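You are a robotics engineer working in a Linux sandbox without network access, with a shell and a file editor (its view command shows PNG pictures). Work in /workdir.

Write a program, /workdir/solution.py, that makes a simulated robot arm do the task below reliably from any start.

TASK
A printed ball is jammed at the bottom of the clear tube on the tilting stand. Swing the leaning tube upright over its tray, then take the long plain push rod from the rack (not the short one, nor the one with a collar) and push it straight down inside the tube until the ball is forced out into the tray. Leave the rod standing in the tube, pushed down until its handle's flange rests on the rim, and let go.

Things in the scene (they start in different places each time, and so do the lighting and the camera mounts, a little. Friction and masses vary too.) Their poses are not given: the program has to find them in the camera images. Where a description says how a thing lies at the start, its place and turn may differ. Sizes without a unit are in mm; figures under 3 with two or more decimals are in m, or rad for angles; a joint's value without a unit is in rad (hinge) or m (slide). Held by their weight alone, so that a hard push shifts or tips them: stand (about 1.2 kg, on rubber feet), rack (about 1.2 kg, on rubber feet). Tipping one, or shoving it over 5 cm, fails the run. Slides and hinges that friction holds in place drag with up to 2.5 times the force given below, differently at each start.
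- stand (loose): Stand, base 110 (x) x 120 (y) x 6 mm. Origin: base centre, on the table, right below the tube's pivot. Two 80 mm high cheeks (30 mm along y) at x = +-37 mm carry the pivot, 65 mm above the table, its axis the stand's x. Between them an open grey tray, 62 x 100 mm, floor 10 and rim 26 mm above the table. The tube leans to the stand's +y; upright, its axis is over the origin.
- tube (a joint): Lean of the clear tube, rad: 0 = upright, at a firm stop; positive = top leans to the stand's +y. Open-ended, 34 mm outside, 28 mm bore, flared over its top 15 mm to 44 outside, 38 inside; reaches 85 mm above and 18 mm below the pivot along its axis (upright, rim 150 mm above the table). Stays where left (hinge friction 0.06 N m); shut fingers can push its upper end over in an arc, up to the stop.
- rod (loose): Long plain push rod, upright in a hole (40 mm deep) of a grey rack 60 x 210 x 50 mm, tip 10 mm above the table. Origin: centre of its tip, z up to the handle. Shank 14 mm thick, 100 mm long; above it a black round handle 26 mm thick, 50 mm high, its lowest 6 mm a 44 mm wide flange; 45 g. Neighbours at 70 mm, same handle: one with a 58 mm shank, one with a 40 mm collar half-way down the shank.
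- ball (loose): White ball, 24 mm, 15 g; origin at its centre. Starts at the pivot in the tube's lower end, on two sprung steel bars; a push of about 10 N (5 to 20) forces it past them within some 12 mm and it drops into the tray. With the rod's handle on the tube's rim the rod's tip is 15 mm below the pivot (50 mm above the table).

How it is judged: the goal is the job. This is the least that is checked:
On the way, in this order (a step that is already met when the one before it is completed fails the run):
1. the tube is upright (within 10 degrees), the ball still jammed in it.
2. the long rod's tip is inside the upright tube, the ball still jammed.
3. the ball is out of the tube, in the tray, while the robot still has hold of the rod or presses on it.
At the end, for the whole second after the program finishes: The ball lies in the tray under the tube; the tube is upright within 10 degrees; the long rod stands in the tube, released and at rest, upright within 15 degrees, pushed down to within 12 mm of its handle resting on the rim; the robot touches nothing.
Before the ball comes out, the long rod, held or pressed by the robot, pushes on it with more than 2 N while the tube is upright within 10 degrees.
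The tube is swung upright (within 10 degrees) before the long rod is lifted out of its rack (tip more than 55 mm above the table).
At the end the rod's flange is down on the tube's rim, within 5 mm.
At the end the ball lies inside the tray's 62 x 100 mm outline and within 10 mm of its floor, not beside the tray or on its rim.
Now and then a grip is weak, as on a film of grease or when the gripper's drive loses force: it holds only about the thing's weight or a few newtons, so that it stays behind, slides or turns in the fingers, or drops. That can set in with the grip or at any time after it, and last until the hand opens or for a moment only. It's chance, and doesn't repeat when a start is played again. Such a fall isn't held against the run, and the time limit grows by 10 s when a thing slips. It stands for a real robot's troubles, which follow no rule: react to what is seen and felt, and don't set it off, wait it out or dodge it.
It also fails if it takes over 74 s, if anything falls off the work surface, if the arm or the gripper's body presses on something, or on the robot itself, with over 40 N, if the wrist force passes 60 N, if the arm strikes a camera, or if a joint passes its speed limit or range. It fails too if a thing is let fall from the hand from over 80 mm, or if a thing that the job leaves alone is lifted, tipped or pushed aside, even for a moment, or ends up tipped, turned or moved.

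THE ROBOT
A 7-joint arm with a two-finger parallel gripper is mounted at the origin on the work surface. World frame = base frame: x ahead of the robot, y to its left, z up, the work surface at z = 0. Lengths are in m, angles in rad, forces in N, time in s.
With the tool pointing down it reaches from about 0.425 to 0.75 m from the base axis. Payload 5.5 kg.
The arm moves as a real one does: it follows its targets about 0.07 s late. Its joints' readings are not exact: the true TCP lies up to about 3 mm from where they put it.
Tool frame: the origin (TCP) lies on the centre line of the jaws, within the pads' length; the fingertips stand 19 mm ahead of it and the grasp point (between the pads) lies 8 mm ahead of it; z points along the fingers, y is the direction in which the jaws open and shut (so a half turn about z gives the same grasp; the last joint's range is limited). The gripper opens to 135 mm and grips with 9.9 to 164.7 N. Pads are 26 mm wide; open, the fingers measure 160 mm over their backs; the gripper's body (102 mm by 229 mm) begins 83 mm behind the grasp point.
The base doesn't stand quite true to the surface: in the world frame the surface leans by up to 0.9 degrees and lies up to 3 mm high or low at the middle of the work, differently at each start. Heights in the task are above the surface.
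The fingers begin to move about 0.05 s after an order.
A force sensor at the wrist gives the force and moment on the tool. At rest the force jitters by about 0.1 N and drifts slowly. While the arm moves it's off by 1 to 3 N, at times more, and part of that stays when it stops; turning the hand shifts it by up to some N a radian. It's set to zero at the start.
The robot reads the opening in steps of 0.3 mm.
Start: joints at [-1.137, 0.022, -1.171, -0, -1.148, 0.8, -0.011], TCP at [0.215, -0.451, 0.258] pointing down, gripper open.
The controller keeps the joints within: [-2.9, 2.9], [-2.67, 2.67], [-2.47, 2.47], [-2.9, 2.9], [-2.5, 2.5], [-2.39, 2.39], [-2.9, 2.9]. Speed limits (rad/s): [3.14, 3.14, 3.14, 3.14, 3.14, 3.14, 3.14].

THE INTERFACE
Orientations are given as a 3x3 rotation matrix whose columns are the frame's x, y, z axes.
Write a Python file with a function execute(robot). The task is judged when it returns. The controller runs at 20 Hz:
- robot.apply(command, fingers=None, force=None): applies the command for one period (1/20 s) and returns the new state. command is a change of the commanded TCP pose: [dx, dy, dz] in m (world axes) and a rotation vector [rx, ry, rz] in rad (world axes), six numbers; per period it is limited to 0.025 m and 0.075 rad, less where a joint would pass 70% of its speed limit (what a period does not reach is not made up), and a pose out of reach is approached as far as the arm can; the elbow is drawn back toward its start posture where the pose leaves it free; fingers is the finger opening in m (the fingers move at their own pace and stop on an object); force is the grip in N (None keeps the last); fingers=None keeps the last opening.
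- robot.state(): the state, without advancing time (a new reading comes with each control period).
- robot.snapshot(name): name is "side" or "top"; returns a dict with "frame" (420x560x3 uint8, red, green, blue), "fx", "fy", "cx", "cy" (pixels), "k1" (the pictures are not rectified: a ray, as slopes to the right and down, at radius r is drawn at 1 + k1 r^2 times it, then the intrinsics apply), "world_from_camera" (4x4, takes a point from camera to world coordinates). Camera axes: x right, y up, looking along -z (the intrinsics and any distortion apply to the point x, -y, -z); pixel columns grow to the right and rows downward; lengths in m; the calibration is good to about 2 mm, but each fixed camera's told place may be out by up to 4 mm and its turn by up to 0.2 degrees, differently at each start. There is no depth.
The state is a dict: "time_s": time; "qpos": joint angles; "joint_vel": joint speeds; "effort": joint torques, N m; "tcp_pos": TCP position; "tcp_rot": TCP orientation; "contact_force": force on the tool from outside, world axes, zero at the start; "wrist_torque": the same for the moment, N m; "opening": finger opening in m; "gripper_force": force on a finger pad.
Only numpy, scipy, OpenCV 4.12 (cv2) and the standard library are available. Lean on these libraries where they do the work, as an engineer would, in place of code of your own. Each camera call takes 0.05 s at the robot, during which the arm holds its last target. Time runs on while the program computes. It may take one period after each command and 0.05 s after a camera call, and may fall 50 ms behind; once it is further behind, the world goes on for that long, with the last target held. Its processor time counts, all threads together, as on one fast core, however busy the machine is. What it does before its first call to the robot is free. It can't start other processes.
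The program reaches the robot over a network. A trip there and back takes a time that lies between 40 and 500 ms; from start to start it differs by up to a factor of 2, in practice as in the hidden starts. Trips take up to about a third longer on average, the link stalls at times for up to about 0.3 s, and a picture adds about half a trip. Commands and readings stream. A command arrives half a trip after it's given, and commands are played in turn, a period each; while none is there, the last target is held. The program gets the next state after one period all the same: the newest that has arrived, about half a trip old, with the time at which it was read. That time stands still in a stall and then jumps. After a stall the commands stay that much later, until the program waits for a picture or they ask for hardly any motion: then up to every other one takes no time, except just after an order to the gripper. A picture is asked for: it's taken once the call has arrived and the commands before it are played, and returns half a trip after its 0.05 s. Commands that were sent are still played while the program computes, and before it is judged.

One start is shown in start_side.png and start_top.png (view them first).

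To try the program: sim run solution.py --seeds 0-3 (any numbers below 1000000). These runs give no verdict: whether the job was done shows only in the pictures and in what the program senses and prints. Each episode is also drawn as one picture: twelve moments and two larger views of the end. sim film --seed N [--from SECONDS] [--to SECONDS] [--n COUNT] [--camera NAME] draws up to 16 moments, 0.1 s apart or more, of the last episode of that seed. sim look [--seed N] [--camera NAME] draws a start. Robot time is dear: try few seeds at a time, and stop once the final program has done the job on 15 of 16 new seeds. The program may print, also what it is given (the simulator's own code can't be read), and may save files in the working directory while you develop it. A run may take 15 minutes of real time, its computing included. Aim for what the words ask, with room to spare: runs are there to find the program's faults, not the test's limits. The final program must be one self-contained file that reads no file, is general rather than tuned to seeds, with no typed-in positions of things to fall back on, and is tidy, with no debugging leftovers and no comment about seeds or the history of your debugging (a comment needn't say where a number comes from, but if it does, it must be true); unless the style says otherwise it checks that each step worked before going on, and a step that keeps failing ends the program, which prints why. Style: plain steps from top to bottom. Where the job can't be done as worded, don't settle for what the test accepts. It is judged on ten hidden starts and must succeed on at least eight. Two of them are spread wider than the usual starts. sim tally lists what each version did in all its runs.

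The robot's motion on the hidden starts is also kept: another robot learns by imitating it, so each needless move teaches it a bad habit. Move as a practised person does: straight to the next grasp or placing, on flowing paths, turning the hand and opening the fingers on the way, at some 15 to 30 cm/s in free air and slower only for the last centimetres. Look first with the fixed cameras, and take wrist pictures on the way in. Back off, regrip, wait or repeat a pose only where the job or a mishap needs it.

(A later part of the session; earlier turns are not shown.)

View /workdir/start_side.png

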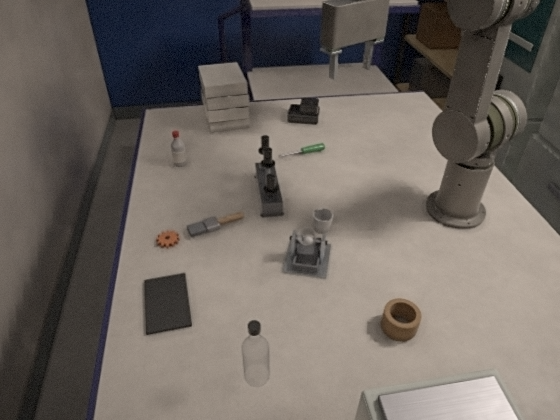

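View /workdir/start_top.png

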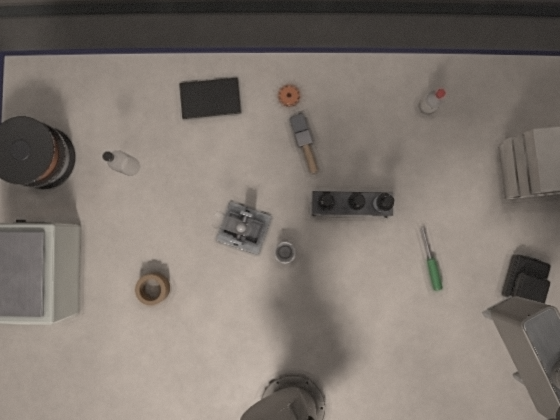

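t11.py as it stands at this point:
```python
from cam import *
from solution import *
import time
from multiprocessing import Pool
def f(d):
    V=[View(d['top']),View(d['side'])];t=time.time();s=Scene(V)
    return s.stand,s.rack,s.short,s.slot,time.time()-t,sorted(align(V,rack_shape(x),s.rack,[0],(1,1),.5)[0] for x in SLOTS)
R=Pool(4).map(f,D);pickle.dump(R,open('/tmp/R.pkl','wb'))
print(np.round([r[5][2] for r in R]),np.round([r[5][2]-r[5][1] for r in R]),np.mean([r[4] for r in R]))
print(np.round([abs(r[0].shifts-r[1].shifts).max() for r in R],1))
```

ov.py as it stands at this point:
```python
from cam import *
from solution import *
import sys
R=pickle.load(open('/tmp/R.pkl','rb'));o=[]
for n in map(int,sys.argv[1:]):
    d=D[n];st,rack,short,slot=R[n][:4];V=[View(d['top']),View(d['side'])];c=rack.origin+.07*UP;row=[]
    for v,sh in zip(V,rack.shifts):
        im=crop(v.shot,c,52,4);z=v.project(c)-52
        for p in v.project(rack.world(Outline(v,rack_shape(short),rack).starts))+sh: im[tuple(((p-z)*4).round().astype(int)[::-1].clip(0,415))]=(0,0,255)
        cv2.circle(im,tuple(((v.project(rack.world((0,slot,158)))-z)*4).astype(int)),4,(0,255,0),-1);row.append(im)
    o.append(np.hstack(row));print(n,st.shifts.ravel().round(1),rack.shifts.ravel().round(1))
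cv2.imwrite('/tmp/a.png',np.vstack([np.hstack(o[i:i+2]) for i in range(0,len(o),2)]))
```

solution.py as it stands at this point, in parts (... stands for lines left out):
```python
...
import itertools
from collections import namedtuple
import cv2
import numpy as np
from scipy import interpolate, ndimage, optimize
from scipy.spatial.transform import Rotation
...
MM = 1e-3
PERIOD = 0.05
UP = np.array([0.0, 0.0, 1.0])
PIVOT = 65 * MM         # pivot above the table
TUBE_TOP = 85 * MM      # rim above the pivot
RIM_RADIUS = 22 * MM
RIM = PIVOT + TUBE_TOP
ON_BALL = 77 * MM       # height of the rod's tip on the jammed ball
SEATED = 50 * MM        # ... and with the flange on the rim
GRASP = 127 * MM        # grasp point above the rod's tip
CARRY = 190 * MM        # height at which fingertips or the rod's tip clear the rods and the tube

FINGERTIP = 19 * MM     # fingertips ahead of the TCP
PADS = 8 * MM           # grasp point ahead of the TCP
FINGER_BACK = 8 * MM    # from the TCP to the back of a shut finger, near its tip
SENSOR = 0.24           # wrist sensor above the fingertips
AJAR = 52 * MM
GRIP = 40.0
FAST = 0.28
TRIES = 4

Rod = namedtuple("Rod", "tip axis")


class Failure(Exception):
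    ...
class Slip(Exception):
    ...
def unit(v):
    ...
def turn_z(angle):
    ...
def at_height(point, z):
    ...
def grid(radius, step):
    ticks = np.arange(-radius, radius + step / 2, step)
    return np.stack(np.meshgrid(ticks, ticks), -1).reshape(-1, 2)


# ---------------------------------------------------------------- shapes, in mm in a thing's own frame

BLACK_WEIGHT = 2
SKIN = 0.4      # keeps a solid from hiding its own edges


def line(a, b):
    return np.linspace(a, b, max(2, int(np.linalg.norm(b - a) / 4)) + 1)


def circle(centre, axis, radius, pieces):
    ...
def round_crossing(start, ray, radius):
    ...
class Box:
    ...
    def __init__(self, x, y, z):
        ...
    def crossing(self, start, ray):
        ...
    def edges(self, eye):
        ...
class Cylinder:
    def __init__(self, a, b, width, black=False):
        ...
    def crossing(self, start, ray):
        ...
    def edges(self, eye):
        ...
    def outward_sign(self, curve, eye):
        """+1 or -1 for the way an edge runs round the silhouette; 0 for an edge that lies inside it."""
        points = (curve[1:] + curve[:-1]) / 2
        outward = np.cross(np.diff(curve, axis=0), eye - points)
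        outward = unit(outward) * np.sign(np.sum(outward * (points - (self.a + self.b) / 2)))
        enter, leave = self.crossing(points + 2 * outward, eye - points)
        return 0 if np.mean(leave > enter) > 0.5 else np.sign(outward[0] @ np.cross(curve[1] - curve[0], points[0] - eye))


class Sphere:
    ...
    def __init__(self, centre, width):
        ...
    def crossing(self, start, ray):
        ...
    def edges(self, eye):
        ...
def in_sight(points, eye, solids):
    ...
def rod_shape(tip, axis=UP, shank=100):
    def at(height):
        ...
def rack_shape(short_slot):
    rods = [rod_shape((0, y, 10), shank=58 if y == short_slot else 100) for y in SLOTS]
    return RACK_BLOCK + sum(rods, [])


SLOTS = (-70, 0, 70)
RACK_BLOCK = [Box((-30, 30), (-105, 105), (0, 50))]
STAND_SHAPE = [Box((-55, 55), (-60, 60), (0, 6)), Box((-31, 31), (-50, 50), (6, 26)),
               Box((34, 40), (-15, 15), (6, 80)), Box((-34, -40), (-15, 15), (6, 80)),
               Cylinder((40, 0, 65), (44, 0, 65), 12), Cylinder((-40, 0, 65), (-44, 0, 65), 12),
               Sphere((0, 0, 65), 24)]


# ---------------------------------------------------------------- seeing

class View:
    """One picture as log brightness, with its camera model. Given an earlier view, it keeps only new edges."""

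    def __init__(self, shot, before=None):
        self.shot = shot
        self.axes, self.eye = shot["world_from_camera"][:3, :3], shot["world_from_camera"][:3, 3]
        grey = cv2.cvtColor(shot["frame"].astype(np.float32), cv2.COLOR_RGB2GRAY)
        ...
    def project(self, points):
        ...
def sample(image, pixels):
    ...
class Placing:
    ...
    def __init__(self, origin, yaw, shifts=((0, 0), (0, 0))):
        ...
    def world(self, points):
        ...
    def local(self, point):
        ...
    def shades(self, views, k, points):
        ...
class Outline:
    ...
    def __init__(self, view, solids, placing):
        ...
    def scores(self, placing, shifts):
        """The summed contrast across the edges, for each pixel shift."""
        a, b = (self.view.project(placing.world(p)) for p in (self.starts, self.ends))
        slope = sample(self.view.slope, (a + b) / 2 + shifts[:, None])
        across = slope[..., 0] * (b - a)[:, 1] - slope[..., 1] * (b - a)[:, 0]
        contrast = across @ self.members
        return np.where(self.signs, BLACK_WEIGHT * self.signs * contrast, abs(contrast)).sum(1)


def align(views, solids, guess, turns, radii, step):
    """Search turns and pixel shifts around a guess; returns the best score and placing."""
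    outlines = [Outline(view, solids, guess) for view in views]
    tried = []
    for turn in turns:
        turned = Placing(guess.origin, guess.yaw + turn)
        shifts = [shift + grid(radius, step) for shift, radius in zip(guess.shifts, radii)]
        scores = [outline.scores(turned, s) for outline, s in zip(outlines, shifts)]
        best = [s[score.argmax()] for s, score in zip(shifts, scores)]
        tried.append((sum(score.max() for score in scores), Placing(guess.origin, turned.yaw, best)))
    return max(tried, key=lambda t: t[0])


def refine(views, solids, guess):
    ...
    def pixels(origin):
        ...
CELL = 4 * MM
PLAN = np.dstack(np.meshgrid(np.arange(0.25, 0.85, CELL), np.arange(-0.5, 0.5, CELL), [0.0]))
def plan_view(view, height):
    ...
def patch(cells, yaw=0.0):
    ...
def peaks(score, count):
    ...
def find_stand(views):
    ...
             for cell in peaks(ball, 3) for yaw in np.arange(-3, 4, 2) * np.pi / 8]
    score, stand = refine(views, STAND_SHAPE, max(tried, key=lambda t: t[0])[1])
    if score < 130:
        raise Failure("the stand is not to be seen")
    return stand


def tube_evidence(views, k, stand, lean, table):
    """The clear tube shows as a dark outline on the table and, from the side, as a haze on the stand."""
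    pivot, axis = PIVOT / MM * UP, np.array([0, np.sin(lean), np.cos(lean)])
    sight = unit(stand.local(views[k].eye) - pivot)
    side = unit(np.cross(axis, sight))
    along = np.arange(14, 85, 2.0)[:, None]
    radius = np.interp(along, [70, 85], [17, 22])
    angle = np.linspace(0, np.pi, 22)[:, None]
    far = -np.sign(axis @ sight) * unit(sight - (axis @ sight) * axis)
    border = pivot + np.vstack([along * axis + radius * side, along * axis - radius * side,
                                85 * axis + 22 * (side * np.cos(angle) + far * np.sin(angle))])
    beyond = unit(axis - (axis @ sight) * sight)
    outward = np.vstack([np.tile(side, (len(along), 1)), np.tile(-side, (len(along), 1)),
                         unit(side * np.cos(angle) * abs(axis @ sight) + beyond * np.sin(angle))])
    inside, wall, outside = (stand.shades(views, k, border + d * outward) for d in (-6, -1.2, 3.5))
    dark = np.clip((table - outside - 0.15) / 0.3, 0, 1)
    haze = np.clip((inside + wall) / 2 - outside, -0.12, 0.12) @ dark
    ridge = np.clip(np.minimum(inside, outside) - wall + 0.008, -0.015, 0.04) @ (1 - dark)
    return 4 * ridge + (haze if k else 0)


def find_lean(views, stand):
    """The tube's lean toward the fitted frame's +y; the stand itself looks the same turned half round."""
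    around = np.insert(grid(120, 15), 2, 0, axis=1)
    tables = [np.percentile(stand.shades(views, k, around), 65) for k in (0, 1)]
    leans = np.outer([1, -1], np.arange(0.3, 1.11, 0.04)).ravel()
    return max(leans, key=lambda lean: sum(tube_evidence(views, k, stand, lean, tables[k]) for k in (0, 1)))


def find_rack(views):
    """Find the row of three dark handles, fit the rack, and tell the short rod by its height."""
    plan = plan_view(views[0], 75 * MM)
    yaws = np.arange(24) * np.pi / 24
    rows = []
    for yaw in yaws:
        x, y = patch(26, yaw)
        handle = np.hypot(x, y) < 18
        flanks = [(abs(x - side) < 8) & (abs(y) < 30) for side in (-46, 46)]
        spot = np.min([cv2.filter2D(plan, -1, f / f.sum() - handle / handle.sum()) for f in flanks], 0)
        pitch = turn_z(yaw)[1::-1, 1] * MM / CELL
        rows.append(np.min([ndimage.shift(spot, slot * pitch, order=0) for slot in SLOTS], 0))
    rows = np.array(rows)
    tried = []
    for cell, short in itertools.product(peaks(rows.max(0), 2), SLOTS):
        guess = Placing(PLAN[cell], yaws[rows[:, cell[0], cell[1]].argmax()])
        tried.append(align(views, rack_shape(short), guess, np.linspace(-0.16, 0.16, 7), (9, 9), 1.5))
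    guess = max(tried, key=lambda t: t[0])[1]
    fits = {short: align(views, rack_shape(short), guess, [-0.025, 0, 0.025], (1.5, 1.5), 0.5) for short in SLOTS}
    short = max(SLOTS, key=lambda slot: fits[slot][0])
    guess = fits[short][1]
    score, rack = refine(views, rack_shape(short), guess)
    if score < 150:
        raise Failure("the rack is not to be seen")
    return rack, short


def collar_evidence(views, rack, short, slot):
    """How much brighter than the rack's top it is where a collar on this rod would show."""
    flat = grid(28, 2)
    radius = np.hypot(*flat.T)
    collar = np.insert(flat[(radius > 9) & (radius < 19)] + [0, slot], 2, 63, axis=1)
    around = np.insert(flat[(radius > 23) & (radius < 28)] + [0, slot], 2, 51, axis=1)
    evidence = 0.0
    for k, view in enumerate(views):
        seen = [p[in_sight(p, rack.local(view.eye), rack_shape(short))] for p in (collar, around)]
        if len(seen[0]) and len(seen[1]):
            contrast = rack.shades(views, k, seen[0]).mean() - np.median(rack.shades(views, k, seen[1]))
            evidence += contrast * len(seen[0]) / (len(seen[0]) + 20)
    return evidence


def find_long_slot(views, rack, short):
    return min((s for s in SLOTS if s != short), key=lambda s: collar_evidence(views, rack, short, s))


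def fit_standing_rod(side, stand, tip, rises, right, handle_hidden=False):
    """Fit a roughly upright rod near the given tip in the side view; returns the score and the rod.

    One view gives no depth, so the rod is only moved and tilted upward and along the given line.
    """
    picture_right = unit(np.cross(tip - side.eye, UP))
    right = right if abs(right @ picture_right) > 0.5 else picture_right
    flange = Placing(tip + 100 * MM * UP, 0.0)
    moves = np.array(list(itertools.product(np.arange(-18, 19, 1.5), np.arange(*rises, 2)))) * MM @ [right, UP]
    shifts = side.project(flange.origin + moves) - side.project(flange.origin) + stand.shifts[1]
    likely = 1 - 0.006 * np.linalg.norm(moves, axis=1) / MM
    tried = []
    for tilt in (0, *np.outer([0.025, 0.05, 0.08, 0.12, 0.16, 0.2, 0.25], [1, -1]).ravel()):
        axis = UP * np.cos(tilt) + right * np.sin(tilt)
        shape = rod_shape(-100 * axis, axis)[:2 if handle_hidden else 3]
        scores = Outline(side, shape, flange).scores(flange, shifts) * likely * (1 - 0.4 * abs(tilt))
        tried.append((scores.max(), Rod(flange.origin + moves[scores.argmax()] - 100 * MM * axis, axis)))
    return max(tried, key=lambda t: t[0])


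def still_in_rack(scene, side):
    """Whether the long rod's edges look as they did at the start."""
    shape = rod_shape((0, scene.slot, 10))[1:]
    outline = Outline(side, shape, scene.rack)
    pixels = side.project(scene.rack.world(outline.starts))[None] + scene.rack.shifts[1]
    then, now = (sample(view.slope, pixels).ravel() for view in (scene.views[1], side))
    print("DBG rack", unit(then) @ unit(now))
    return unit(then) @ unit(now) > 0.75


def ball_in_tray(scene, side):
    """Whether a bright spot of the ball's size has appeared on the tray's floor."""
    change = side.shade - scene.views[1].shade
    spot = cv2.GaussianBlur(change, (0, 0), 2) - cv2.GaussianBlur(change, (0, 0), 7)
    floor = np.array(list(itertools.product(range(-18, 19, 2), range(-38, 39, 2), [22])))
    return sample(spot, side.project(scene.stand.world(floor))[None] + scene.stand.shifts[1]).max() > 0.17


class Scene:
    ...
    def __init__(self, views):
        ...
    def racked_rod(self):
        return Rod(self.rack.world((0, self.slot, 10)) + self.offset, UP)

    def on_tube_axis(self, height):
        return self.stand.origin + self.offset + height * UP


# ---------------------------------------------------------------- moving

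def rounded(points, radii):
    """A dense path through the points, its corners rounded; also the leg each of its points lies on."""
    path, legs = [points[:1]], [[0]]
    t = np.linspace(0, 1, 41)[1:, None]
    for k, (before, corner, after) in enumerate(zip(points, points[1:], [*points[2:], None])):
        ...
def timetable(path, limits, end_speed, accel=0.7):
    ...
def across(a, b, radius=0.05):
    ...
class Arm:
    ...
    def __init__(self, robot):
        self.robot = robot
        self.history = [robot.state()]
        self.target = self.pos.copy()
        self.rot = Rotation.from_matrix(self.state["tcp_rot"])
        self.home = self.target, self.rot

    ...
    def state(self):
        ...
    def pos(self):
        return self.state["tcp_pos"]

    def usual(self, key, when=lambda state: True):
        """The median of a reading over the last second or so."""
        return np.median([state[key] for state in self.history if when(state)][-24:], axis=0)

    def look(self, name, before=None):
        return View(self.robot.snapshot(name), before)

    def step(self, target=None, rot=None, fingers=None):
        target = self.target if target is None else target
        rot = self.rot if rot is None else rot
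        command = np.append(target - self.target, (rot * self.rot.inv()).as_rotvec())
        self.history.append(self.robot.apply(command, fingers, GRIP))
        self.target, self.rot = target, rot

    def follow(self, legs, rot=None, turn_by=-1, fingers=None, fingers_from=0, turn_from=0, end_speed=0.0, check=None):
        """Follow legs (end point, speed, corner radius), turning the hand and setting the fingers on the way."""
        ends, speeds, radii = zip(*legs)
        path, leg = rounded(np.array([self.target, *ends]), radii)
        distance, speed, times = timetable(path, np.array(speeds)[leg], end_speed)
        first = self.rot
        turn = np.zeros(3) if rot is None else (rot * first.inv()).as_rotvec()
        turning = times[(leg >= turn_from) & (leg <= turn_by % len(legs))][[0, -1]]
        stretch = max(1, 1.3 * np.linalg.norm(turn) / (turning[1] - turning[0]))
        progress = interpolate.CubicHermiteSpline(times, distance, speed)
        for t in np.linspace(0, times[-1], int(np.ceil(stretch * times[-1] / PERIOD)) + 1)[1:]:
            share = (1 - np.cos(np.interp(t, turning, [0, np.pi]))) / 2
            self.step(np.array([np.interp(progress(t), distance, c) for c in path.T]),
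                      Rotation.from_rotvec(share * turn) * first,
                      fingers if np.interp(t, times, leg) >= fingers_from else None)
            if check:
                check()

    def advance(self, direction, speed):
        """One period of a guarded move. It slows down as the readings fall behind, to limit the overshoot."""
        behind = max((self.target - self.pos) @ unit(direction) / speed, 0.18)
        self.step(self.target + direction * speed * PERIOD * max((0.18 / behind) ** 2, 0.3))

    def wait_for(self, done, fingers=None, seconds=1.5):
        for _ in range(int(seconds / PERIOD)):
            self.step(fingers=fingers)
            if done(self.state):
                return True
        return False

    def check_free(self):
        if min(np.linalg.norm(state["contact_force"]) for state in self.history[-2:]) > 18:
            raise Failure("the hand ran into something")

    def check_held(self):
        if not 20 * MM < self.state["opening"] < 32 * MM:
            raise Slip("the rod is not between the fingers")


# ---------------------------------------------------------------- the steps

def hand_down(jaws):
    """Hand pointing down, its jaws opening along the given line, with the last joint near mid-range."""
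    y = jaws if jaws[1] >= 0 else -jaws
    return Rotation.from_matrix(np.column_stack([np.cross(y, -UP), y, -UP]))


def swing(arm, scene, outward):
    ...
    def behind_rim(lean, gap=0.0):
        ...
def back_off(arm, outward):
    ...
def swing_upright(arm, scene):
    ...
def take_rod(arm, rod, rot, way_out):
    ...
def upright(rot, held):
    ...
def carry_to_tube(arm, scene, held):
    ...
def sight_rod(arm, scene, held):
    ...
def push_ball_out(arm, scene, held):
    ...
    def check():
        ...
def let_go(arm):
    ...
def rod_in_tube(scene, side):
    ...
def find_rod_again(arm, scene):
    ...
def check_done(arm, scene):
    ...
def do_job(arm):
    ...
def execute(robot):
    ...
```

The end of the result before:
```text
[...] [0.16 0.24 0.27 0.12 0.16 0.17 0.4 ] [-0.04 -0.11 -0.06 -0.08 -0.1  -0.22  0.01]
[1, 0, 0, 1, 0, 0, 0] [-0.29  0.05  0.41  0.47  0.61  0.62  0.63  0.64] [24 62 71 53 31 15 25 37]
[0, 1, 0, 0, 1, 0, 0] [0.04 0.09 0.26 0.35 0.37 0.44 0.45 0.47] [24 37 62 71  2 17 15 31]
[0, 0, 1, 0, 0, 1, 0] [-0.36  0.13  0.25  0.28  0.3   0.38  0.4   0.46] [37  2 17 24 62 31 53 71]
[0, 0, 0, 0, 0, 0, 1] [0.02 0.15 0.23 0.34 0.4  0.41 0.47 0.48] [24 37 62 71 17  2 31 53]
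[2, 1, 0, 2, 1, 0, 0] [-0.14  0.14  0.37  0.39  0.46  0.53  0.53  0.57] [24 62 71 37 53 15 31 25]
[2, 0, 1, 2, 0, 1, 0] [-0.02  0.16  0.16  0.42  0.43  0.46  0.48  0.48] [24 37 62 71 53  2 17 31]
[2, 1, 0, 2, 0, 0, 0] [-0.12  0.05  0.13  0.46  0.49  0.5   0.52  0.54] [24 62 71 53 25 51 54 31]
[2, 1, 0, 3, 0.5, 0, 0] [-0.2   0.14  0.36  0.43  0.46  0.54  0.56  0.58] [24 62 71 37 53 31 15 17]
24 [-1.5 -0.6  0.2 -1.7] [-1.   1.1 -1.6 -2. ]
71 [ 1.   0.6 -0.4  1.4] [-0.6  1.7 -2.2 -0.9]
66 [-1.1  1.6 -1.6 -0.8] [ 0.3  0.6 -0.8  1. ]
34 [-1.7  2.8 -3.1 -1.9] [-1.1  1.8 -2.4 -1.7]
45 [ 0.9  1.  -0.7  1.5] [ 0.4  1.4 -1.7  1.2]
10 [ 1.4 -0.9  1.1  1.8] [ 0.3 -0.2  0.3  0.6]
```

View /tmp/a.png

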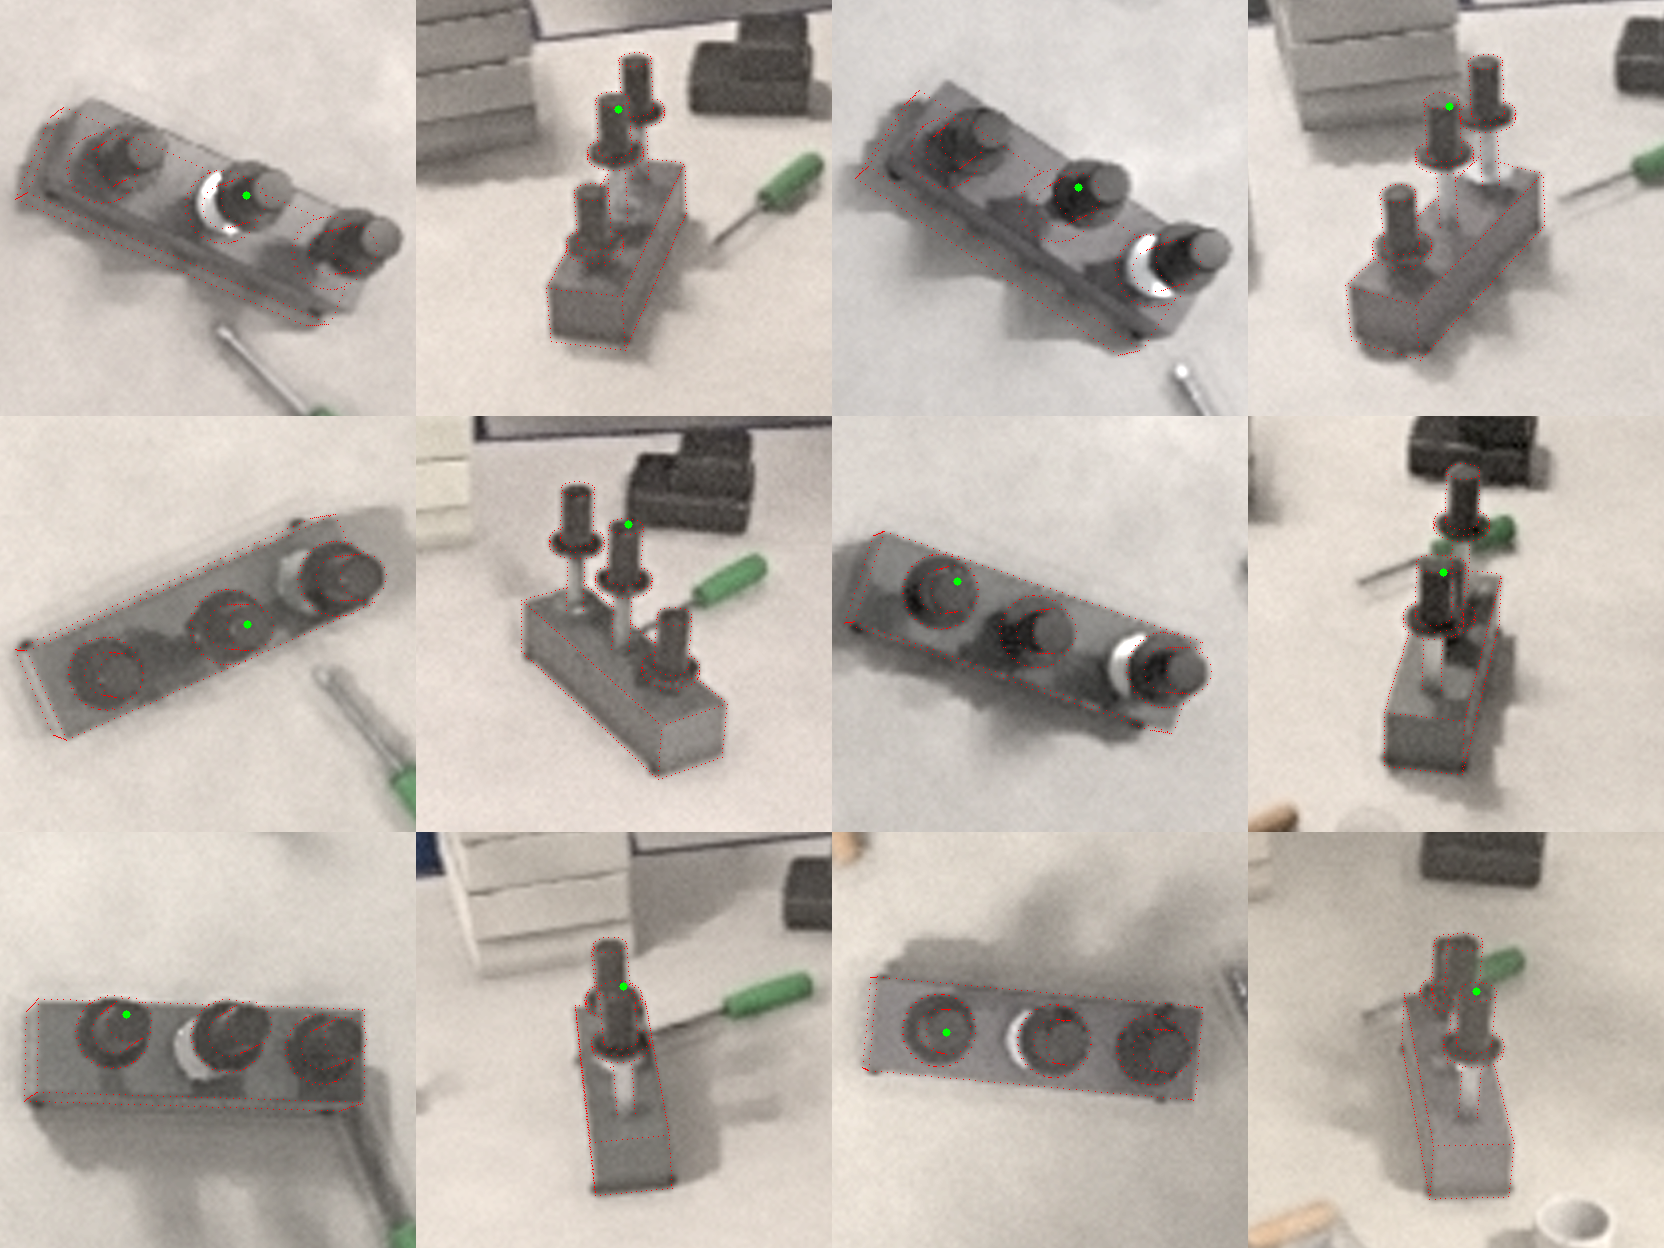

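```bash
cd /workdir; python3 - <<'E'
s=open('solution.py').read()
a=s.index("    tried = []\n    for cell, short in");b=s.index("    if score < 150")
s=s[:a]+'''    guesses = [Placing(PLAN[cell], yaws[rows[:, cell[0], cell[1]].argmax()]) for cell in peaks(rows.max(0), 3)]
    tried = [align(views, rack_shape(None), guess, np.linspace(-0.18, 0.18, 7), (16, 16), 2) for guess in guesses]
    _, guess = refine(views, rack_shape(None), max(tried, key=lambda t: t[0])[1])
    fits = {short: align(views, rack_shape(short), guess, [-0.04, 0, 0.04], (6, 6), 1) for short in SLOTS}
    short = max(SLOTS, key=lambda slot: fits[slot][0])
    score, rack = refine(views, rack_shape(short), fits[short][1])
'''+s[b:]
s=s.replace("if score < 150","if score < 220")
open('solution.py','w').write(s)
E
export OMP_NUM_THREADS=1 OPENBLAS_NUM_THREADS=1; python3 t11.py; python3 t13.py;  python3 ov.py 24 71 67 62
```

View /tmp/a.png

```text
[539. 494. 554. 492. 463. 515. 550. 519. 422. 461. 366. 480. 446. 425.
 439. 385. 648. 454. 509. 503. 423. 431. 502. 464. 389. 522. 434. 406.
 484. 533. 607. 458. 513. 549. 418. 415. 466. 486. 610. 495. 462. 371.
 579. 539. 525. 406. 452. 444. 501. 448. 552. 435. 511. 540. 562. 477.
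 463. 571. 506. 530. 469. 474. 429. 503. 548. 538. 463. 397. 454. 497.
 429. 449.] [180. 173. 153. 141. 122. 169. 181. 130. 125. 155.  82. 175.  70.  93.
 118.  72. 126. 103. 171.  90.  81. 116.  90.  95. 119. 131. 132. 106.
 131. 163. 147. 103.  98. 182. 101.  77. 140. 185. 175. 163. 154.  82.
 164. 186. 171. 126. 112. 137.  75.  81. 154. 104. 101. 194. 162. 174.
 144.  99. 122. 182.  99. 111.  84. 150. 167. 104. 119.  46. 156. 125.
 149. 172.] 1.1435200307104323
[0.8 0.8 1.2 1.1 0.6 0.7 0.1 0.9 0.9 0.7 1.4 0.8 0.5 0.4 1.3 0.9 0.4 1.6
 0.2 0.9 0.3 0.5 1.  0.7 1.5 1.3 1.1 0.9 0.9 0.7 0.7 1.1 0.7 0.6 0.9 0.7
 0.7 0.6 1.4 1.1 0.7 0.8 1.1 0.7 0.7 1.  0.5 1.2 1.4 0.8 0.8 1.2 0.3 1.3
 0.6 0.6 0.8 0.8 0.8 1.3 0.5 0.7 0.3 0.7 1.2 0.9 1.8 1.3 0.5 0.8 0.8 0.5]
[0.16 0.25 0.28 0.12 0.16 0.16 0.41] [-0.04  0.   -0.    0.01 -0.1  -0.21  0.07]
[1, 0, 0, 1, 0, 0, 0] [0.03 0.5  0.57 0.61 0.67 0.68 0.69 0.74] [62 53 31 37 25 51 17 61]
[0, 1, 0, 0, 1, 0, 0] [0.11 0.25 0.37 0.43 0.44 0.47 0.47 0.49] [37 62  2 17 15 61 53 31]
[0, 0, 1, 0, 0, 1, 0] [-0.33  0.15  0.21  0.3   0.38  0.39  0.46  0.48] [37  2 17 62 31 53 61 15]
[0, 0, 0, 0, 0, 0, 1] [0.17 0.23 0.4  0.41 0.47 0.48 0.48 0.5 ] [37 62 17  2 53 61 15 31]
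[2, 1, 0, 2, 1, 0, 0] [0.12 0.36 0.46 0.51 0.54 0.57 0.58 0.58] [62 37 53 31 17  2 25 15]
[2, 0, 1, 2, 0, 1, 0] [0.15 0.16 0.43 0.45 0.46 0.47 0.58 0.58] [37 62 53 17 31  2 51 61]
[2, 1, 0, 2, 0, 0, 0] [0.04 0.46 0.51 0.52 0.52 0.53 0.56 0.58] [62 53 31 25 54 51 61 37]
[2, 1, 0, 3, 0.5, 0, 0] [0.12 0.42 0.47 0.51 0.56 0.62 0.63 0.65] [62 37 53 31 17 15  2 25]
24 [-1.5 -0.6  0.2 -1.7] [-0.1 -0.3  0.3 -0.3]
71 [ 1.   0.6 -0.4  1.4] [ 0.5  0.5 -0.5  1.2]
67 [-0.9  0.2 -0.3 -1. ] [ 0.1  0.6 -0.7  0.3]
62 [0.3 0.  0.  0.4] [ 0.2 -0.2  0.3  0.3]
```

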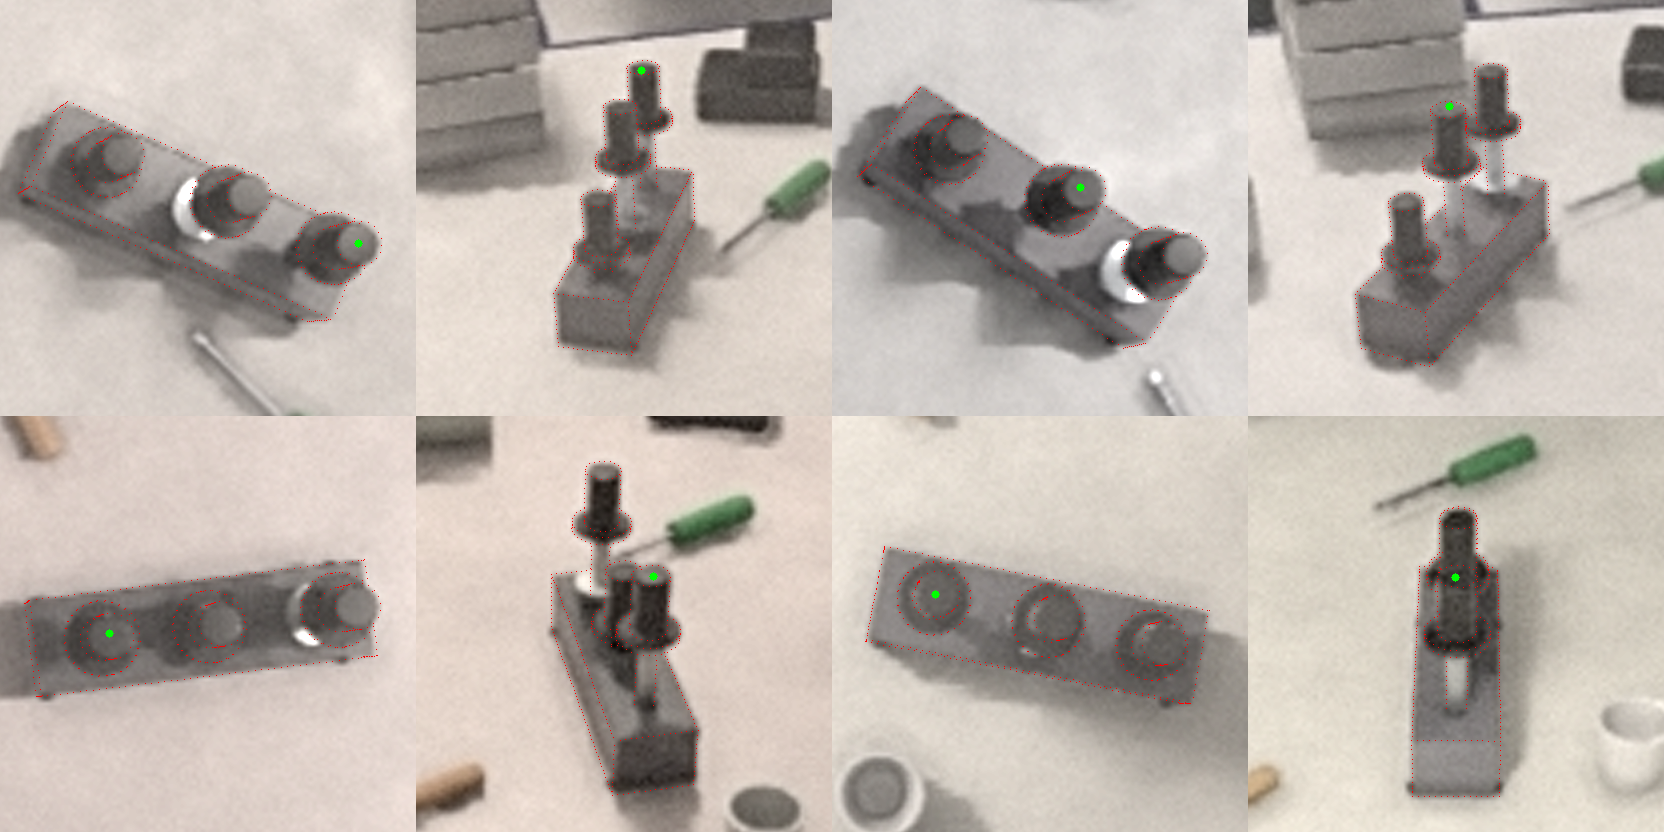

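```bash
cd /workdir; python3 - <<'E'
s=open('solution.py').read()
def rep(a,b):
    global s
    assert s.count(a)==1,a
    s=s.replace(a,b)
def between(a,b,new):
    global s
    i=s.index(a);j=s.index(b,i) if b else len(s)
    s=s[:i]+new+s[j:]
rep("BLACK_WEIGHT = 2\nSKIN = 0.4","SKIN = 0.4")
rep("BLACK_WEIGHT * self.signs","2 * self.signs")
rep('"""The summed contrast across the edges, for each pixel shift."""','"""The summed contrast across the edges, for each pixel shift. A black part must be the darker side."""')
rep('''        return 0 if np.mean(leave > enter) > 0.5 else np.sign(outward[0] @ np.cross(curve[1] - curve[0], points[0] - eye))''','''        if np.mean(leave > enter) > 0.5:
            return 0
        return np.sign(outward[0] @ np.cross(curve[1] - curve[0], points[0] - eye))''')
rep("GRIP = 40.0","GRIP = 24.0")
rep("AJAR = 52","WRIST = 0.4             # the arm's last bend behind the TCP\nAJAR = 52")
rep("FAST = 0.28","FAST = 0.28             # speed in free air")
rep('''               Sphere((0, 0, 65), 24)]
''','''               Sphere((0, 0, 65), 24)]
LYING_TIP = np.array([0, -125, 7])      # a fallen rod rests on its tip and its flange; origin under the handle
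LYING_AXIS = unit(np.array([0, 100, 15]))
HAND_POINTS = MM * np.array([*itertools.product((-13, 13), range(-39, 40, 13), range(-75, 20, 15)),
                             *itertools.product(range(-51, 52, 17), range(-115, 116, 23), (-75, -110, -150))])
''')
between("def tube_evidence","    pivot, axis",'''def tube_evidence(views, k, stand, lean, table):
    """The clear tube shows as a dark outline on the table and, from the side, as a haze on the stand."""
''')
between("def find_lean","def find_rack",'''def tube_scores(views, stand, leans):
    """How well both views show the tube at each lean toward the fitted frame's +y."""
    around = np.insert(grid(120, 15), 2, 0, axis=1)
    tables = [np.percentile(stand.shades(views, k, around), 65) for k in (TOP, SIDE)]
    return np.array([sum(tube_evidence(views, k, stand, lean, tables[k]) for k in (TOP, SIDE)) for lean in leans])


def find_leaning_side(views, stand, rack):
    """+1 or -1: the stand looks the same turned half round. In doubt, the side with more room is tried first."""
    leans = np.arange(0.45, 0.95, 0.04)
    evidence = tube_scores(views, stand, leans).max() - tube_scores(views, stand, -leans).max()
    return 1 if evidence - 2.5 * np.sign(stand.local(rack.origin)[1]) > 0 else -1


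''')
rep("(haze if k else 0)","(haze if k == SIDE else 0)")
rep("class View:","TOP, SIDE = 0, 1\n\n\nclass View:")
s=s.replace("views[0]","views[TOP]")
between("def collar_evidence","def find_long_slot",'''def collar_evidence(views, rack, short, slot):
    """How far a collar on this rod shows, as a bright disc with a bright-to-dark rim; negative if it is missing."""
    solids, centre = rack_shape(short), np.array([0, slot, 63])
    flat = np.insert(grid(28, 2), 2, 0, axis=1)
    radius = np.linalg.norm(flat, axis=1)
    disc = centre + flat[(radius > 11) & (radius < 19)]
    ground = centre + flat[(radius > 23) & (radius < 28)] - 12 * UP
    spokes = np.array([turn_z(angle)[:, 0] for angle in np.arange(48) * np.pi / 24])
    inner, outer = centre + 17.5 * spokes - UP, centre + 24 * spokes - 5 * UP
    evidence = 0.0
    for k, view in enumerate(views):
        eye = rack.local(view.eye)
        rim = rack.shades(views, k, inner) - rack.shades(views, k, outer)
        rim = rim[in_sight(inner, eye, solids) & in_sight(outer, eye, solids)]
        evidence += 2 * np.clip(rim - 0.04, -0.1, 0.2).sum() / (len(rim) + 8)
        bright, dull = (rack.shades(views, k, p)[in_sight(p, eye, solids)] for p in (disc, ground))
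        if len(dull):
            evidence += (bright - np.median(dull) - 0.02).sum() / (len(bright) + 20)
    return evidence


''')
between("def still_in_rack","# ---------------------------------------------------------------- moving",'''def handle_shades(side, stand, rod):
    """Log brightness over the handle of a standing rod."""
    right = unit(np.cross(rod.tip - side.eye, UP))
    points = np.array(list(itertools.product(range(106, 146, 4), (-7, 0, 7)))) * MM @ [rod.axis, right]
    return sample(side.shade, side.project(rod.tip + points)[None] + stand.shifts[SIDE])


class Scene:
    """What the first two pictures show, and what has changed since. Rods are given in the cameras' coordinates."""

    def __init__(self, views):
        self.views = views
        self.stand = find_stand(views)
        self.rack, short = find_rack(views)
        self.slot = find_long_slot(views, self.rack, short)
        self.racked_rod = Rod(self.rack.world((0, self.slot, 10)), UP)
        self.leaning_side = find_leaning_side(views, self.stand, self.rack)
        self.offset = np.zeros(3)   # a place as the arm feels it, less the same place as the cameras see it

    @property
    def outward(self):
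        """The direction in which the tube leans."""
        return self.stand.axes[:, 1] * self.leaning_side

    def on_tube_axis(self, height):
        return self.stand.origin + self.offset + height * UP

    def changes(self, k, shot):
        return View(shot, self.views[k])

    def has_room(self, tcp, rot):
        """Whether the hand keeps clear of the rack with its rods, the stand and the tube."""
        points = tcp + rot.apply(HAND_POINTS)
        blocks = ((self.rack, (36, 111, 58)), (self.rack, (30, 100, 168)),
                  (self.stand, (59, 64, 30)), (self.stand, (50, 25, 88)), (self.stand, (30, 30, 155)))
        return not any((abs(thing.local(points)) < size).all(1).any() for thing, size in blocks)

    def rod_in_rack(self, shot):
        """The long rod, if its handle's edges look as they did at the start."""
        side = View(shot)
        outline = Outline(side, rod_shape((0, self.slot, 10))[1:], self.rack)
        pixels = side.project(self.rack.world(outline.starts))[None] + self.rack.shifts[SIDE]
        then, now = (sample(view.slope, pixels).ravel() for view in (self.views[SIDE], side))
        print("DBG rack", unit(then) @ unit(now))
        return self.racked_rod if unit(then) @ unit(now) > 0.8 else None

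    def rod_in_tube(self, shot):
        """The rod, if its outline is found standing in the tube and its handle is dark."""
        side, stand = self.changes(SIDE, shot), self.stand
        score, rod = fit_standing_rod(side, stand, stand.origin + SEATED * UP, (-10, 40), stand.axes[:, 0])
        black = np.median(handle_shades(self.views[SIDE], self.rack, self.racked_rod))
        table = np.median(stand.shades(self.views, SIDE, np.insert(grid(150, 15), 2, 0, axis=1)))
        paleness = (np.percentile(handle_shades(side, stand, rod), 80) - black) / (table - black)
        print("DBG tube", round(score), round(paleness, 2), stand.local(rod.tip).round(), rod.axis.round(2))
        return rod if score > 25 and paleness < 0.5 else None

    def rod_on_table(self, views):
        """The rod, if it is found lying at one of the spots that have turned dark."""
        darker = plan_view(self.views[TOP], 25 * MM) - plan_view(views[TOP], 25 * MM)
        spots = cv2.GaussianBlur(darker, (0, 0), 3) - cv2.GaussianBlur(darker, (0, 0), 9)
        shape = rod_shape(LYING_TIP, LYING_AXIS)
        tried = [align(views, shape, Placing(PLAN[cell], yaw), np.linspace(-0.35, 0.35, 8), (8, 8), 1)
                 for cell in peaks(spots, 3) for yaw in np.arange(8) * np.pi / 4]
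        score, lying = refine(views, shape, max(tried, key=lambda t: t[0])[1])
        print("DBG lying", score, lying.origin, lying.yaw, (lying.shifts - self.stand.shifts).ravel().round(1))
        if score < 70 or abs(lying.shifts - self.stand.shifts).max() > 4:
            return None
        return Rod(lying.world(LYING_TIP), lying.axes @ LYING_AXIS)

    def tube_leans(self, views):
        leans = np.arange(0, 0.95, 0.05)
        scores = tube_scores(views, self.stand, leans * self.leaning_side)
        print("DBG lean", scores.round(1))
        return leans[scores.argmax()] > 0.12

    def ball_in_tray(self, shot):
        """Whether a bright spot of the ball's size has appeared on the tray's floor."""
        side = View(shot)
        change = side.shade - self.views[SIDE].shade
        spot = cv2.GaussianBlur(change, (0, 0), 2) - cv2.GaussianBlur(change, (0, 0), 7)
        floor = np.array(list(itertools.product(range(-18, 19, 2), range(-38, 39, 2), [22])))
        return sample(spot, side.project(self.stand.world(floor))[None] + self.stand.shifts[SIDE]).max() > 0.17


''')
s=s.replace("stand.shifts[1]","stand.shifts[SIDE]")
rep("self.home = self.target, self.rot","self.home = self.target")
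between("    def look(self","    def step(",'''    def look(self, name):
        """A picture. The arm is at rest by then, so any motion it could not make is written off."""
        shot = self.robot.snapshot(name)
        self.history.append(self.robot.state())
        rot = Rotation.from_matrix(self.state["tcp_rot"])
        if np.linalg.norm(self.pos - self.target) > 8 * MM or (rot * self.rot.inv()).magnitude() > 0.03:
            print("DBG resync", self.pos - self.target, (rot * self.rot.inv()).magnitude())
            self.target, self.rot = self.pos.copy(), rot
        return shot

''')
between("    def follow(","            self.step(np.array([np.interp",'''    def follow(self, legs, rot=None, turn_on=None, fingers=None, fingers_from=0, end_speed=0.0, check=None):
        """Follow legs (end point, speed, corner radius). The hand turns to rot along the legs numbered in turn_on."""
        ends, speeds, radii = zip(*legs)
        path, leg = rounded(np.array([self.target, *ends]), radii)
        limits, turning, first = np.array(speeds)[leg], np.isin(leg, turn_on or leg), self.rot
        turn = np.zeros(3) if rot is None else (rot * first.inv()).as_rotvec()
        length = np.linalg.norm(np.diff(path[turning], axis=0), axis=1).sum()
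        limits[turning] = np.minimum(limits[turning], length / (1.3 * np.linalg.norm(turn) + 1e-9))
        distance, speed, times = timetable(path, limits, end_speed)
        progress = interpolate.CubicHermiteSpline(times, distance, speed)
        for t in np.linspace(0, times[-1], int(np.ceil(times[-1] / PERIOD)) + 1)[1:]:
            share = (1 - np.cos(np.interp(t, times[turning][[0, -1]], [0, np.pi]))) / 2
''')
rep("np.isin(leg, turn_on or leg)","np.isin(leg, leg if turn_on is None else turn_on)")
between("    def wait_for","    def check_free",'''    def set_fingers(self, opening, done):
        for _ in range(int(1.5 / PERIOD)):
            self.step(fingers=opening)
            if done():
                return

    def fingers_stopped(self):
        """Whether the closing fingers have come up against something, or shut."""
        now, earlier = self.state, self.history[-3]
        still = now["time_s"] > earlier["time_s"] and abs(now["opening"] - earlier["opening"]) < 0.5 * MM
        return now["gripper_force"] > 0.8 * GRIP or (still and now["opening"] < AJAR - 4 * MM)

''')
between("def hand_down",None,'''def hand_frame(jaws, ahead, place):
    """The hand's orientation, of the two that give this grasp the one that keeps the last joint near mid-range."""
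    jaws = jaws if np.cross(jaws, ahead) @ at_height(place, 0) <= 0 else -jaws
    return Rotation.from_matrix(np.column_stack([np.cross(jaws, ahead), jaws, ahead]))


def working_hand(scene):
    """Pointing down, with the jaws opening along the tube's lean."""
    return hand_frame(scene.outward, -UP, scene.stand.origin + scene.rack.origin)


def wrist_reach(tcp, rot):
    return np.hypot(*(tcp - WRIST * rot.apply(UP))[:2])


def back_off(arm, scene):
    """Legs that take the fingers off the rim and up over the tube."""
    free = arm.target + 12 * MM * scene.outward + 3 * MM * UP
    return [(free, 0.1, 0.008), (at_height(free, CARRY + FINGERTIP), 0.2, 0.03)]


def swing(arm, scene, way_out):
    """Push the rim over with the back of a shut finger. Returns whether the stop was felt."""
    stand, outward = scene.stand, scene.outward

    def behind_rim(lean, gap=0.0):
        # The finger rises a little faster than the rim, so that friction helps instead of jamming.
        y = TUBE_TOP * np.sin(lean) + RIM_RADIUS * np.cos(lean) + FINGER_BACK + gap
        z = PIVOT + TUBE_TOP * np.cos(lean) - RIM_RADIUS * np.sin(lean) - (11.5 + 10 * min(lean, 0.5)) * MM
        return stand.origin + y * outward + (z + FINGERTIP) * UP

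    def short_of_stop(tcp):
        return (tcp - stand.origin) @ outward - RIM_RADIUS - FINGER_BACK

    start = behind_rim(0.85, 13 * MM)
    over = at_height(start, CARRY + FINGERTIP)
    approach = way_out + across(way_out[-1][0] if way_out else arm.target, over, 0.06)
    arc = [(behind_rim(lean), 0.07, 0.01) for lean in np.linspace(0.75, 0.1, 8)]
    arm.follow(approach + [(start, 0.18, 0.01)] + arc, working_hand(scene), range(len(approach)), fingers=0.0,
               end_speed=0.012, check=arm.check_free)

    idle = arm.usual("wrist_torque", lambda state: state["tcp_pos"][2] > RIM + 0.03)
    while short_of_stop(arm.target) > -14 * MM:
        arm.advance(0.35 * UP - outward, 0.012)
        push = (arm.state["wrist_torque"] - idle) @ np.cross(outward, UP) / SENSOR
        if push > 2.9 and short_of_stop(arm.pos) < 8 * MM:
            scene.offset = short_of_stop(arm.pos) * outward
            # The commands still on their way nudge the stand along.
            stand.origin -= max((arm.pos - arm.target) @ outward - 0.5 * MM, 0) * outward
            print("DBG", stand.origin, stand.yaw, "offset", scene.offset @ outward / MM)
            return True
    return False


def swing_upright(arm, scene):
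    """Swing the tube to its stop, from the other side if none is felt. Returns the legs that lead away."""
    way_out = []
    for _ in range(2):
        stopped = swing(arm, scene, way_out)
        way_out = back_off(arm, scene)
        if stopped:
            return way_out
        scene.leaning_side *= -1
    raise Failure("the tube's upright stop was not felt")


def plan_grasp(scene, rod):
    """TCP and orientation for gripping the handle: along a standing rod, slantwise on a lying one."""
    tip = rod.tip + scene.offset
    if rod.axis[2] > 0.7:
        return tip + (GRASP + PADS) * rod.axis, Rotation.align_vectors([rod.axis], [UP])[0] * working_hand(scene)
    along = unit(at_height(rod.axis, 0))
    for slant in (0.6, 0.7, 0.5, 0.4):
        ahead = -UP * np.cos(slant) - along * np.sin(slant)
        tcp = tip + (GRASP + 4 * MM) * rod.axis - PADS * ahead
        rot = hand_frame(np.cross(UP, along), ahead, tcp)
        if 0.25 < wrist_reach(tcp, rot) < 0.8 and scene.has_room(tcp, rot):
            return tcp, rot
    raise Failure("the fallen rod lies where the hand cannot take it")


def take_rod(arm, scene, rod, way_out):
    """Go to the rod and grip its handle. Returns the rod in the hand's frame."""
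    tcp, rot = plan_grasp(scene, rod)
    over = at_height(tcp, max(CARRY + FINGERTIP + 10 * MM, tcp[2] + 55 * MM))
    approach = way_out + across(way_out[-1][0] if way_out else arm.target, over, 0.03)
    arm.follow(approach + [(tcp + 0.02 * UP, 0.15, 0), (tcp, 0.08, 0)], rot, range(len(approach)),
               fingers=AJAR, fingers_from=len(way_out), check=arm.check_free)
    for _ in range(TRIES):
        arm.set_fingers(0.0, arm.fingers_stopped)
        arm.check_held()
        if arm.state["gripper_force"] > GRIP / 2:
            return Rod(rot.inv().apply(rod.tip + scene.offset - tcp), rot.inv().apply(rod.axis))
        print("the grip is weak: gripping again")
        arm.set_fingers(AJAR, lambda: arm.state["opening"] > AJAR - 3 * MM)
    raise Failure("the fingers do not grip")


def upright(rot, held):
    """The hand's orientation nearest to rot in which the held rod is upright."""
    return Rotation.align_vectors([UP], [rot.apply(held.axis)])[0] * rot


def pushing_hand(arm, scene, held):
    """The hand's orientation over the tube. A slanting hand is turned to where the arm has reach and room."""
    nearest = upright(arm.rot, held)
    if nearest.apply(UP)[2] < -0.95:
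        return nearest
    for yaw in sorted(np.arange(-2.4, 2.5, 0.2), key=abs):
        rot = Rotation.from_rotvec(yaw * UP) * nearest
        tcp = scene.on_tube_axis(SEATED) - rot.apply(held.tip)
        last_joint_free = unit(rot.as_matrix()[:2, 0]) @ unit(tcp[:2]) < 0.5
        if 0.36 < wrist_reach(tcp, rot) < 0.72 and last_joint_free and scene.has_room(tcp, rot):
            return rot
    raise Failure("there is no room to stand the rod in the tube as it is held")


def carry_to_tube(arm, scene, held):
    """Draw the rod up and bring its tip over the tube's mouth."""
    rot = pushing_hand(arm, scene, held)
    hover = scene.on_tube_axis(CARRY) - rot.apply(held.tip)
    top = at_height(arm.target, hover[2] + 5 * MM)
    legs = [(arm.target + 0.04 * UP, 0.09, 0), (top, 0.22, 0.035)] + across(top, hover)
    arm.follow(legs, rot, range(2, len(legs)), check=arm.check_held)


def sight_rod(arm, scene, held):
    """See how the rod hangs in the hand now; it may have slid or turned."""
    arm.step()
    side = scene.changes(SIDE, arm.look("side"))
    arm.check_held()
    expected = arm.target + arm.rot.apply(held.tip) - scene.offset
    across_jaws = unit(np.cross(arm.rot.as_matrix()[:, 1], UP))
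    score, rod = fit_standing_rod(side, scene.stand, expected, (-38, 14), across_jaws, handle_hidden=True)
    print("DBG sight", round(score), ((rod.tip - expected) / MM).round(), rod.axis.round(2))
    if score < 22:
        return held
    axis = rod.axis if rod.axis[2] < np.cos(0.06) else UP     # a slighter tilt is within the picture's noise
    tip = rod.tip + scene.offset + 50 * MM * (rod.axis - axis)
    return Rod(arm.rot.inv().apply(tip - arm.target), arm.rot.inv().apply(axis))


def push_ball_out(arm, scene, held):
    """Lower the rod into the tube, force the ball out and go on until the flange meets the rim."""
    rot = upright(arm.rot, held)
    foot = scene.on_tube_axis(0) - rot.apply(held.tip)    # the TCP with the tip at the table's height

    def check():
        arm.check_held()
        arm.check_free()
    idle = arm.usual("contact_force")
    mouth = np.clip(arm.target[2] - foot[2], RIM + 5 * MM, RIM + 12 * MM)
    arm.follow([(foot + mouth * UP, 0.1, 0.008), (foot + (ON_BALL + 10 * MM) * UP, 0.11, 0)], rot, [0],
               end_speed=0.03, check=check)

    peak, gave_way = 0.0, False
    while arm.target[2] - foot[2] > SEATED - 28 * MM:
        arm.advance(-UP, 0.03 if arm.target[2] - foot[2] > SEATED + 8 * MM else 0.012)
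        arm.check_held()
        push = (arm.state["contact_force"] - idle)[2]
        peak = max(peak, push)
        gave_way |= peak > 4 and push < 0.35 * peak
        # Until the ball has been felt to give way, only a force beyond the ball's can be the rim.
        if push > (5 if gave_way and arm.pos[2] - foot[2] < SEATED + 10 * MM else 26):
            print("DBG push", round(peak), gave_way, round((arm.pos[2] - foot[2]) / MM))
            return
    raise Slip("the flange did not meet the rim")


def let_go(arm):
    """Open the fingers and lift the hand clear."""
    arm.set_fingers(AJAR, lambda: arm.state["opening"] > 34 * MM)
    arm.follow([(at_height(arm.target, max(arm.target[2] + 0.02, CARRY + 0.08)), 0.2, 0)], check=arm.check_free)


def find_standing_rod(scene, shot, pushed):
    """The rod in the rack or the tube (or None), and whether the job is done."""
    rod = None if pushed else scene.rod_in_rack(shot)
    if rod:
        return rod, False
    rod = scene.rod_in_tube(shot)
    seated = rod is not None and rod.tip[2] - scene.stand.origin[2] < SEATED + 12 * MM
    return rod, seated and (pushed or scene.ball_in_tray(shot))


def do_job(arm):
    scene = Scene([View(arm.look("top")), View(arm.look("side"))])
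    way_out = swing_upright(arm, scene)
    rod = scene.racked_rod
    for _ in range(TRIES):
        try:
            held = take_rod(arm, scene, rod, way_out)
            carry_to_tube(arm, scene, held)
            held = sight_rod(arm, scene, held)
            push_ball_out(arm, scene, held)
            pushed = True
        except Slip as slip:
            print("slip:", slip)
            pushed = False
        let_go(arm)

        way_out = []
        shot = arm.look("side")
        rod, done = find_standing_rod(scene, shot, pushed)
        if rod is None:
            # The arm hides the table from above, and may hide the rod from the side.
            arm.follow(across(arm.target, arm.home), working_hand(scene), check=arm.check_free)
            top, shot = arm.look("top"), arm.look("side")
            rod, done = find_standing_rod(scene, shot, pushed)
            if rod is None:
                rod = scene.rod_on_table([scene.changes(TOP, top), scene.changes(SIDE, shot)])
                if rod is None:
                    raise Failure("the rod has fallen and is not found lying on the table")
                if scene.tube_leans([View(top), View(shot)]):
                    way_out = swing_upright(arm, scene)
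        if done:
            ball = "is seen in the tray" if scene.ball_in_tray(shot) else "is out of the tube, but not seen in the tray"
            print("done: the rod is down on the rim and the ball", ball)
            return
    raise Failure(f"the rod was not seated in {TRIES} tries")


def execute(robot):
    try:
        do_job(Arm(robot))
    except Failure as failure:
        print("stopped:", failure)
''')
open('solution.py','w').write(s)
E
cat > t14.py <<'E'
import pickle,glob
from solution import *
np.set_printoptions(linewidth=200,suppress=True)
for f in sorted(glob.glob('logs/*')+glob.glob('old/*')):
    L=pickle.load(open(f,'rb'));sc=Scene([View(s[2]) for s in L['shots'][:2]])
    if len(L['shots'])<4: continue
    print(f,end=' ');sc.rod_in_tube([s for n,k,s in L['shots'] if n=='side'][-1])
    if f[5:14] in('216000193',):
        t,s=L['shots'][-2][2],L['shots'][-1][2];sc.rod_on_table([sc.changes(0,t),sc.changes(1,s)]);sc.tube_leans([View(t),View(s)]);sc.tube_leans(sc.views)
E
export OMP_NUM_THREADS=1 OPENBLAS_NUM_THREADS=1; python3 t14.py
```

```text
logs/215904657.pkl DBG tube 74 0.24 [ 5.  0. 48.] [0. 0. 1.]
logs/215966965.pkl DBG tube 70 0.3 [12.  0. 44.] [-0.05  0.06  1.  ]
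logs/216000193.pkl DBG tube 11 1.03 [-21.  -0.  44.] [ 0.19 -0.06  0.98]
DBG lying 142.47644617720704 [0.31085008 0.19666383 0.00056118] 0.7953981633974483 [ 0.5  0.1 -0.   0.8]
DBG lean [8.4 7.2 6.2 5.5 4.9 3.7 2.1 1.9 2.6 3.4 3.3 3.9 4.5 2.9 2.5 4.4 1.8 9.  5.7]
DBG lean [ 4.1  4.1  4.5  4.5  4.2  4.3  4.   3.5  3.5  3.6  4.1  3.2  1.6  0.7 -0.8 -3.   3.2  1.2  6.8]
logs/216006883.pkl DBG tube 40 0.01 [ 0.  0. 48.] [0. 0. 1.]
logs/216013620.pkl DBG tube 44 0.54 [-6. -0. 40.] [0.08 0.01 1.  ]
old/215162442.pkl DBG tube 19 0.93 [32.  0. 43.] [-0.22  0.11  0.97]
old/215163126.pkl DBG tube 76 0.23 [-2.  0. 40.] [-0.02 -0.01  1.  ]
old/215356128.pkl DBG tube 81 0.28 [-2.  0. 46.] [-0.02 -0.01  1.  ]
old/215357883.pkl DBG tube 69 0.17 [ 1. -0. 48.] [0. 0. 1.]
old/215358037.pkl DBG tube 83 0.2 [-3. -0. 44.] [0. 0. 1.]
old/215417672.pkl DBG tube 104 0.06 [-1. -0. 52.] [0. 0. 1.]
old/215417836.pkl DBG tube 100 -0.02 [ 5.  0. 48.] [-0.02  0.02  1.  ]
old/215417860.pkl DBG tube 88 0.07 [ 0.  0. 46.] [0. 0. 1.]
old/215418809.pkl DBG tube 100 0.12 [-1.  0. 52.] [0. 0. 1.]
old/215704504.pkl DBG tube 70 0.14 [ 2.  0. 50.] [0. 0. 1.]
old/215705127.pkl DBG tube 91 0.18 [ 2.  0. 50.] [0. 0. 1.]
old/215706051.pkl DBG tube 84 0.13 [ 1.  0. 52.] [0. 0. 1.]
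old/215706074.pkl DBG tube 90 0.14 [ 3. -0. 54.] [0. 0. 1.]
old/215738571.pkl DBG tube 83 -0.02 [ 4. -0. 50.] [-0.02  0.02  1.  ]
old/215749946.pkl DBG tube 46 0.06 [-2. -0. 46.] [ 0.02 -0.    1.  ]
```

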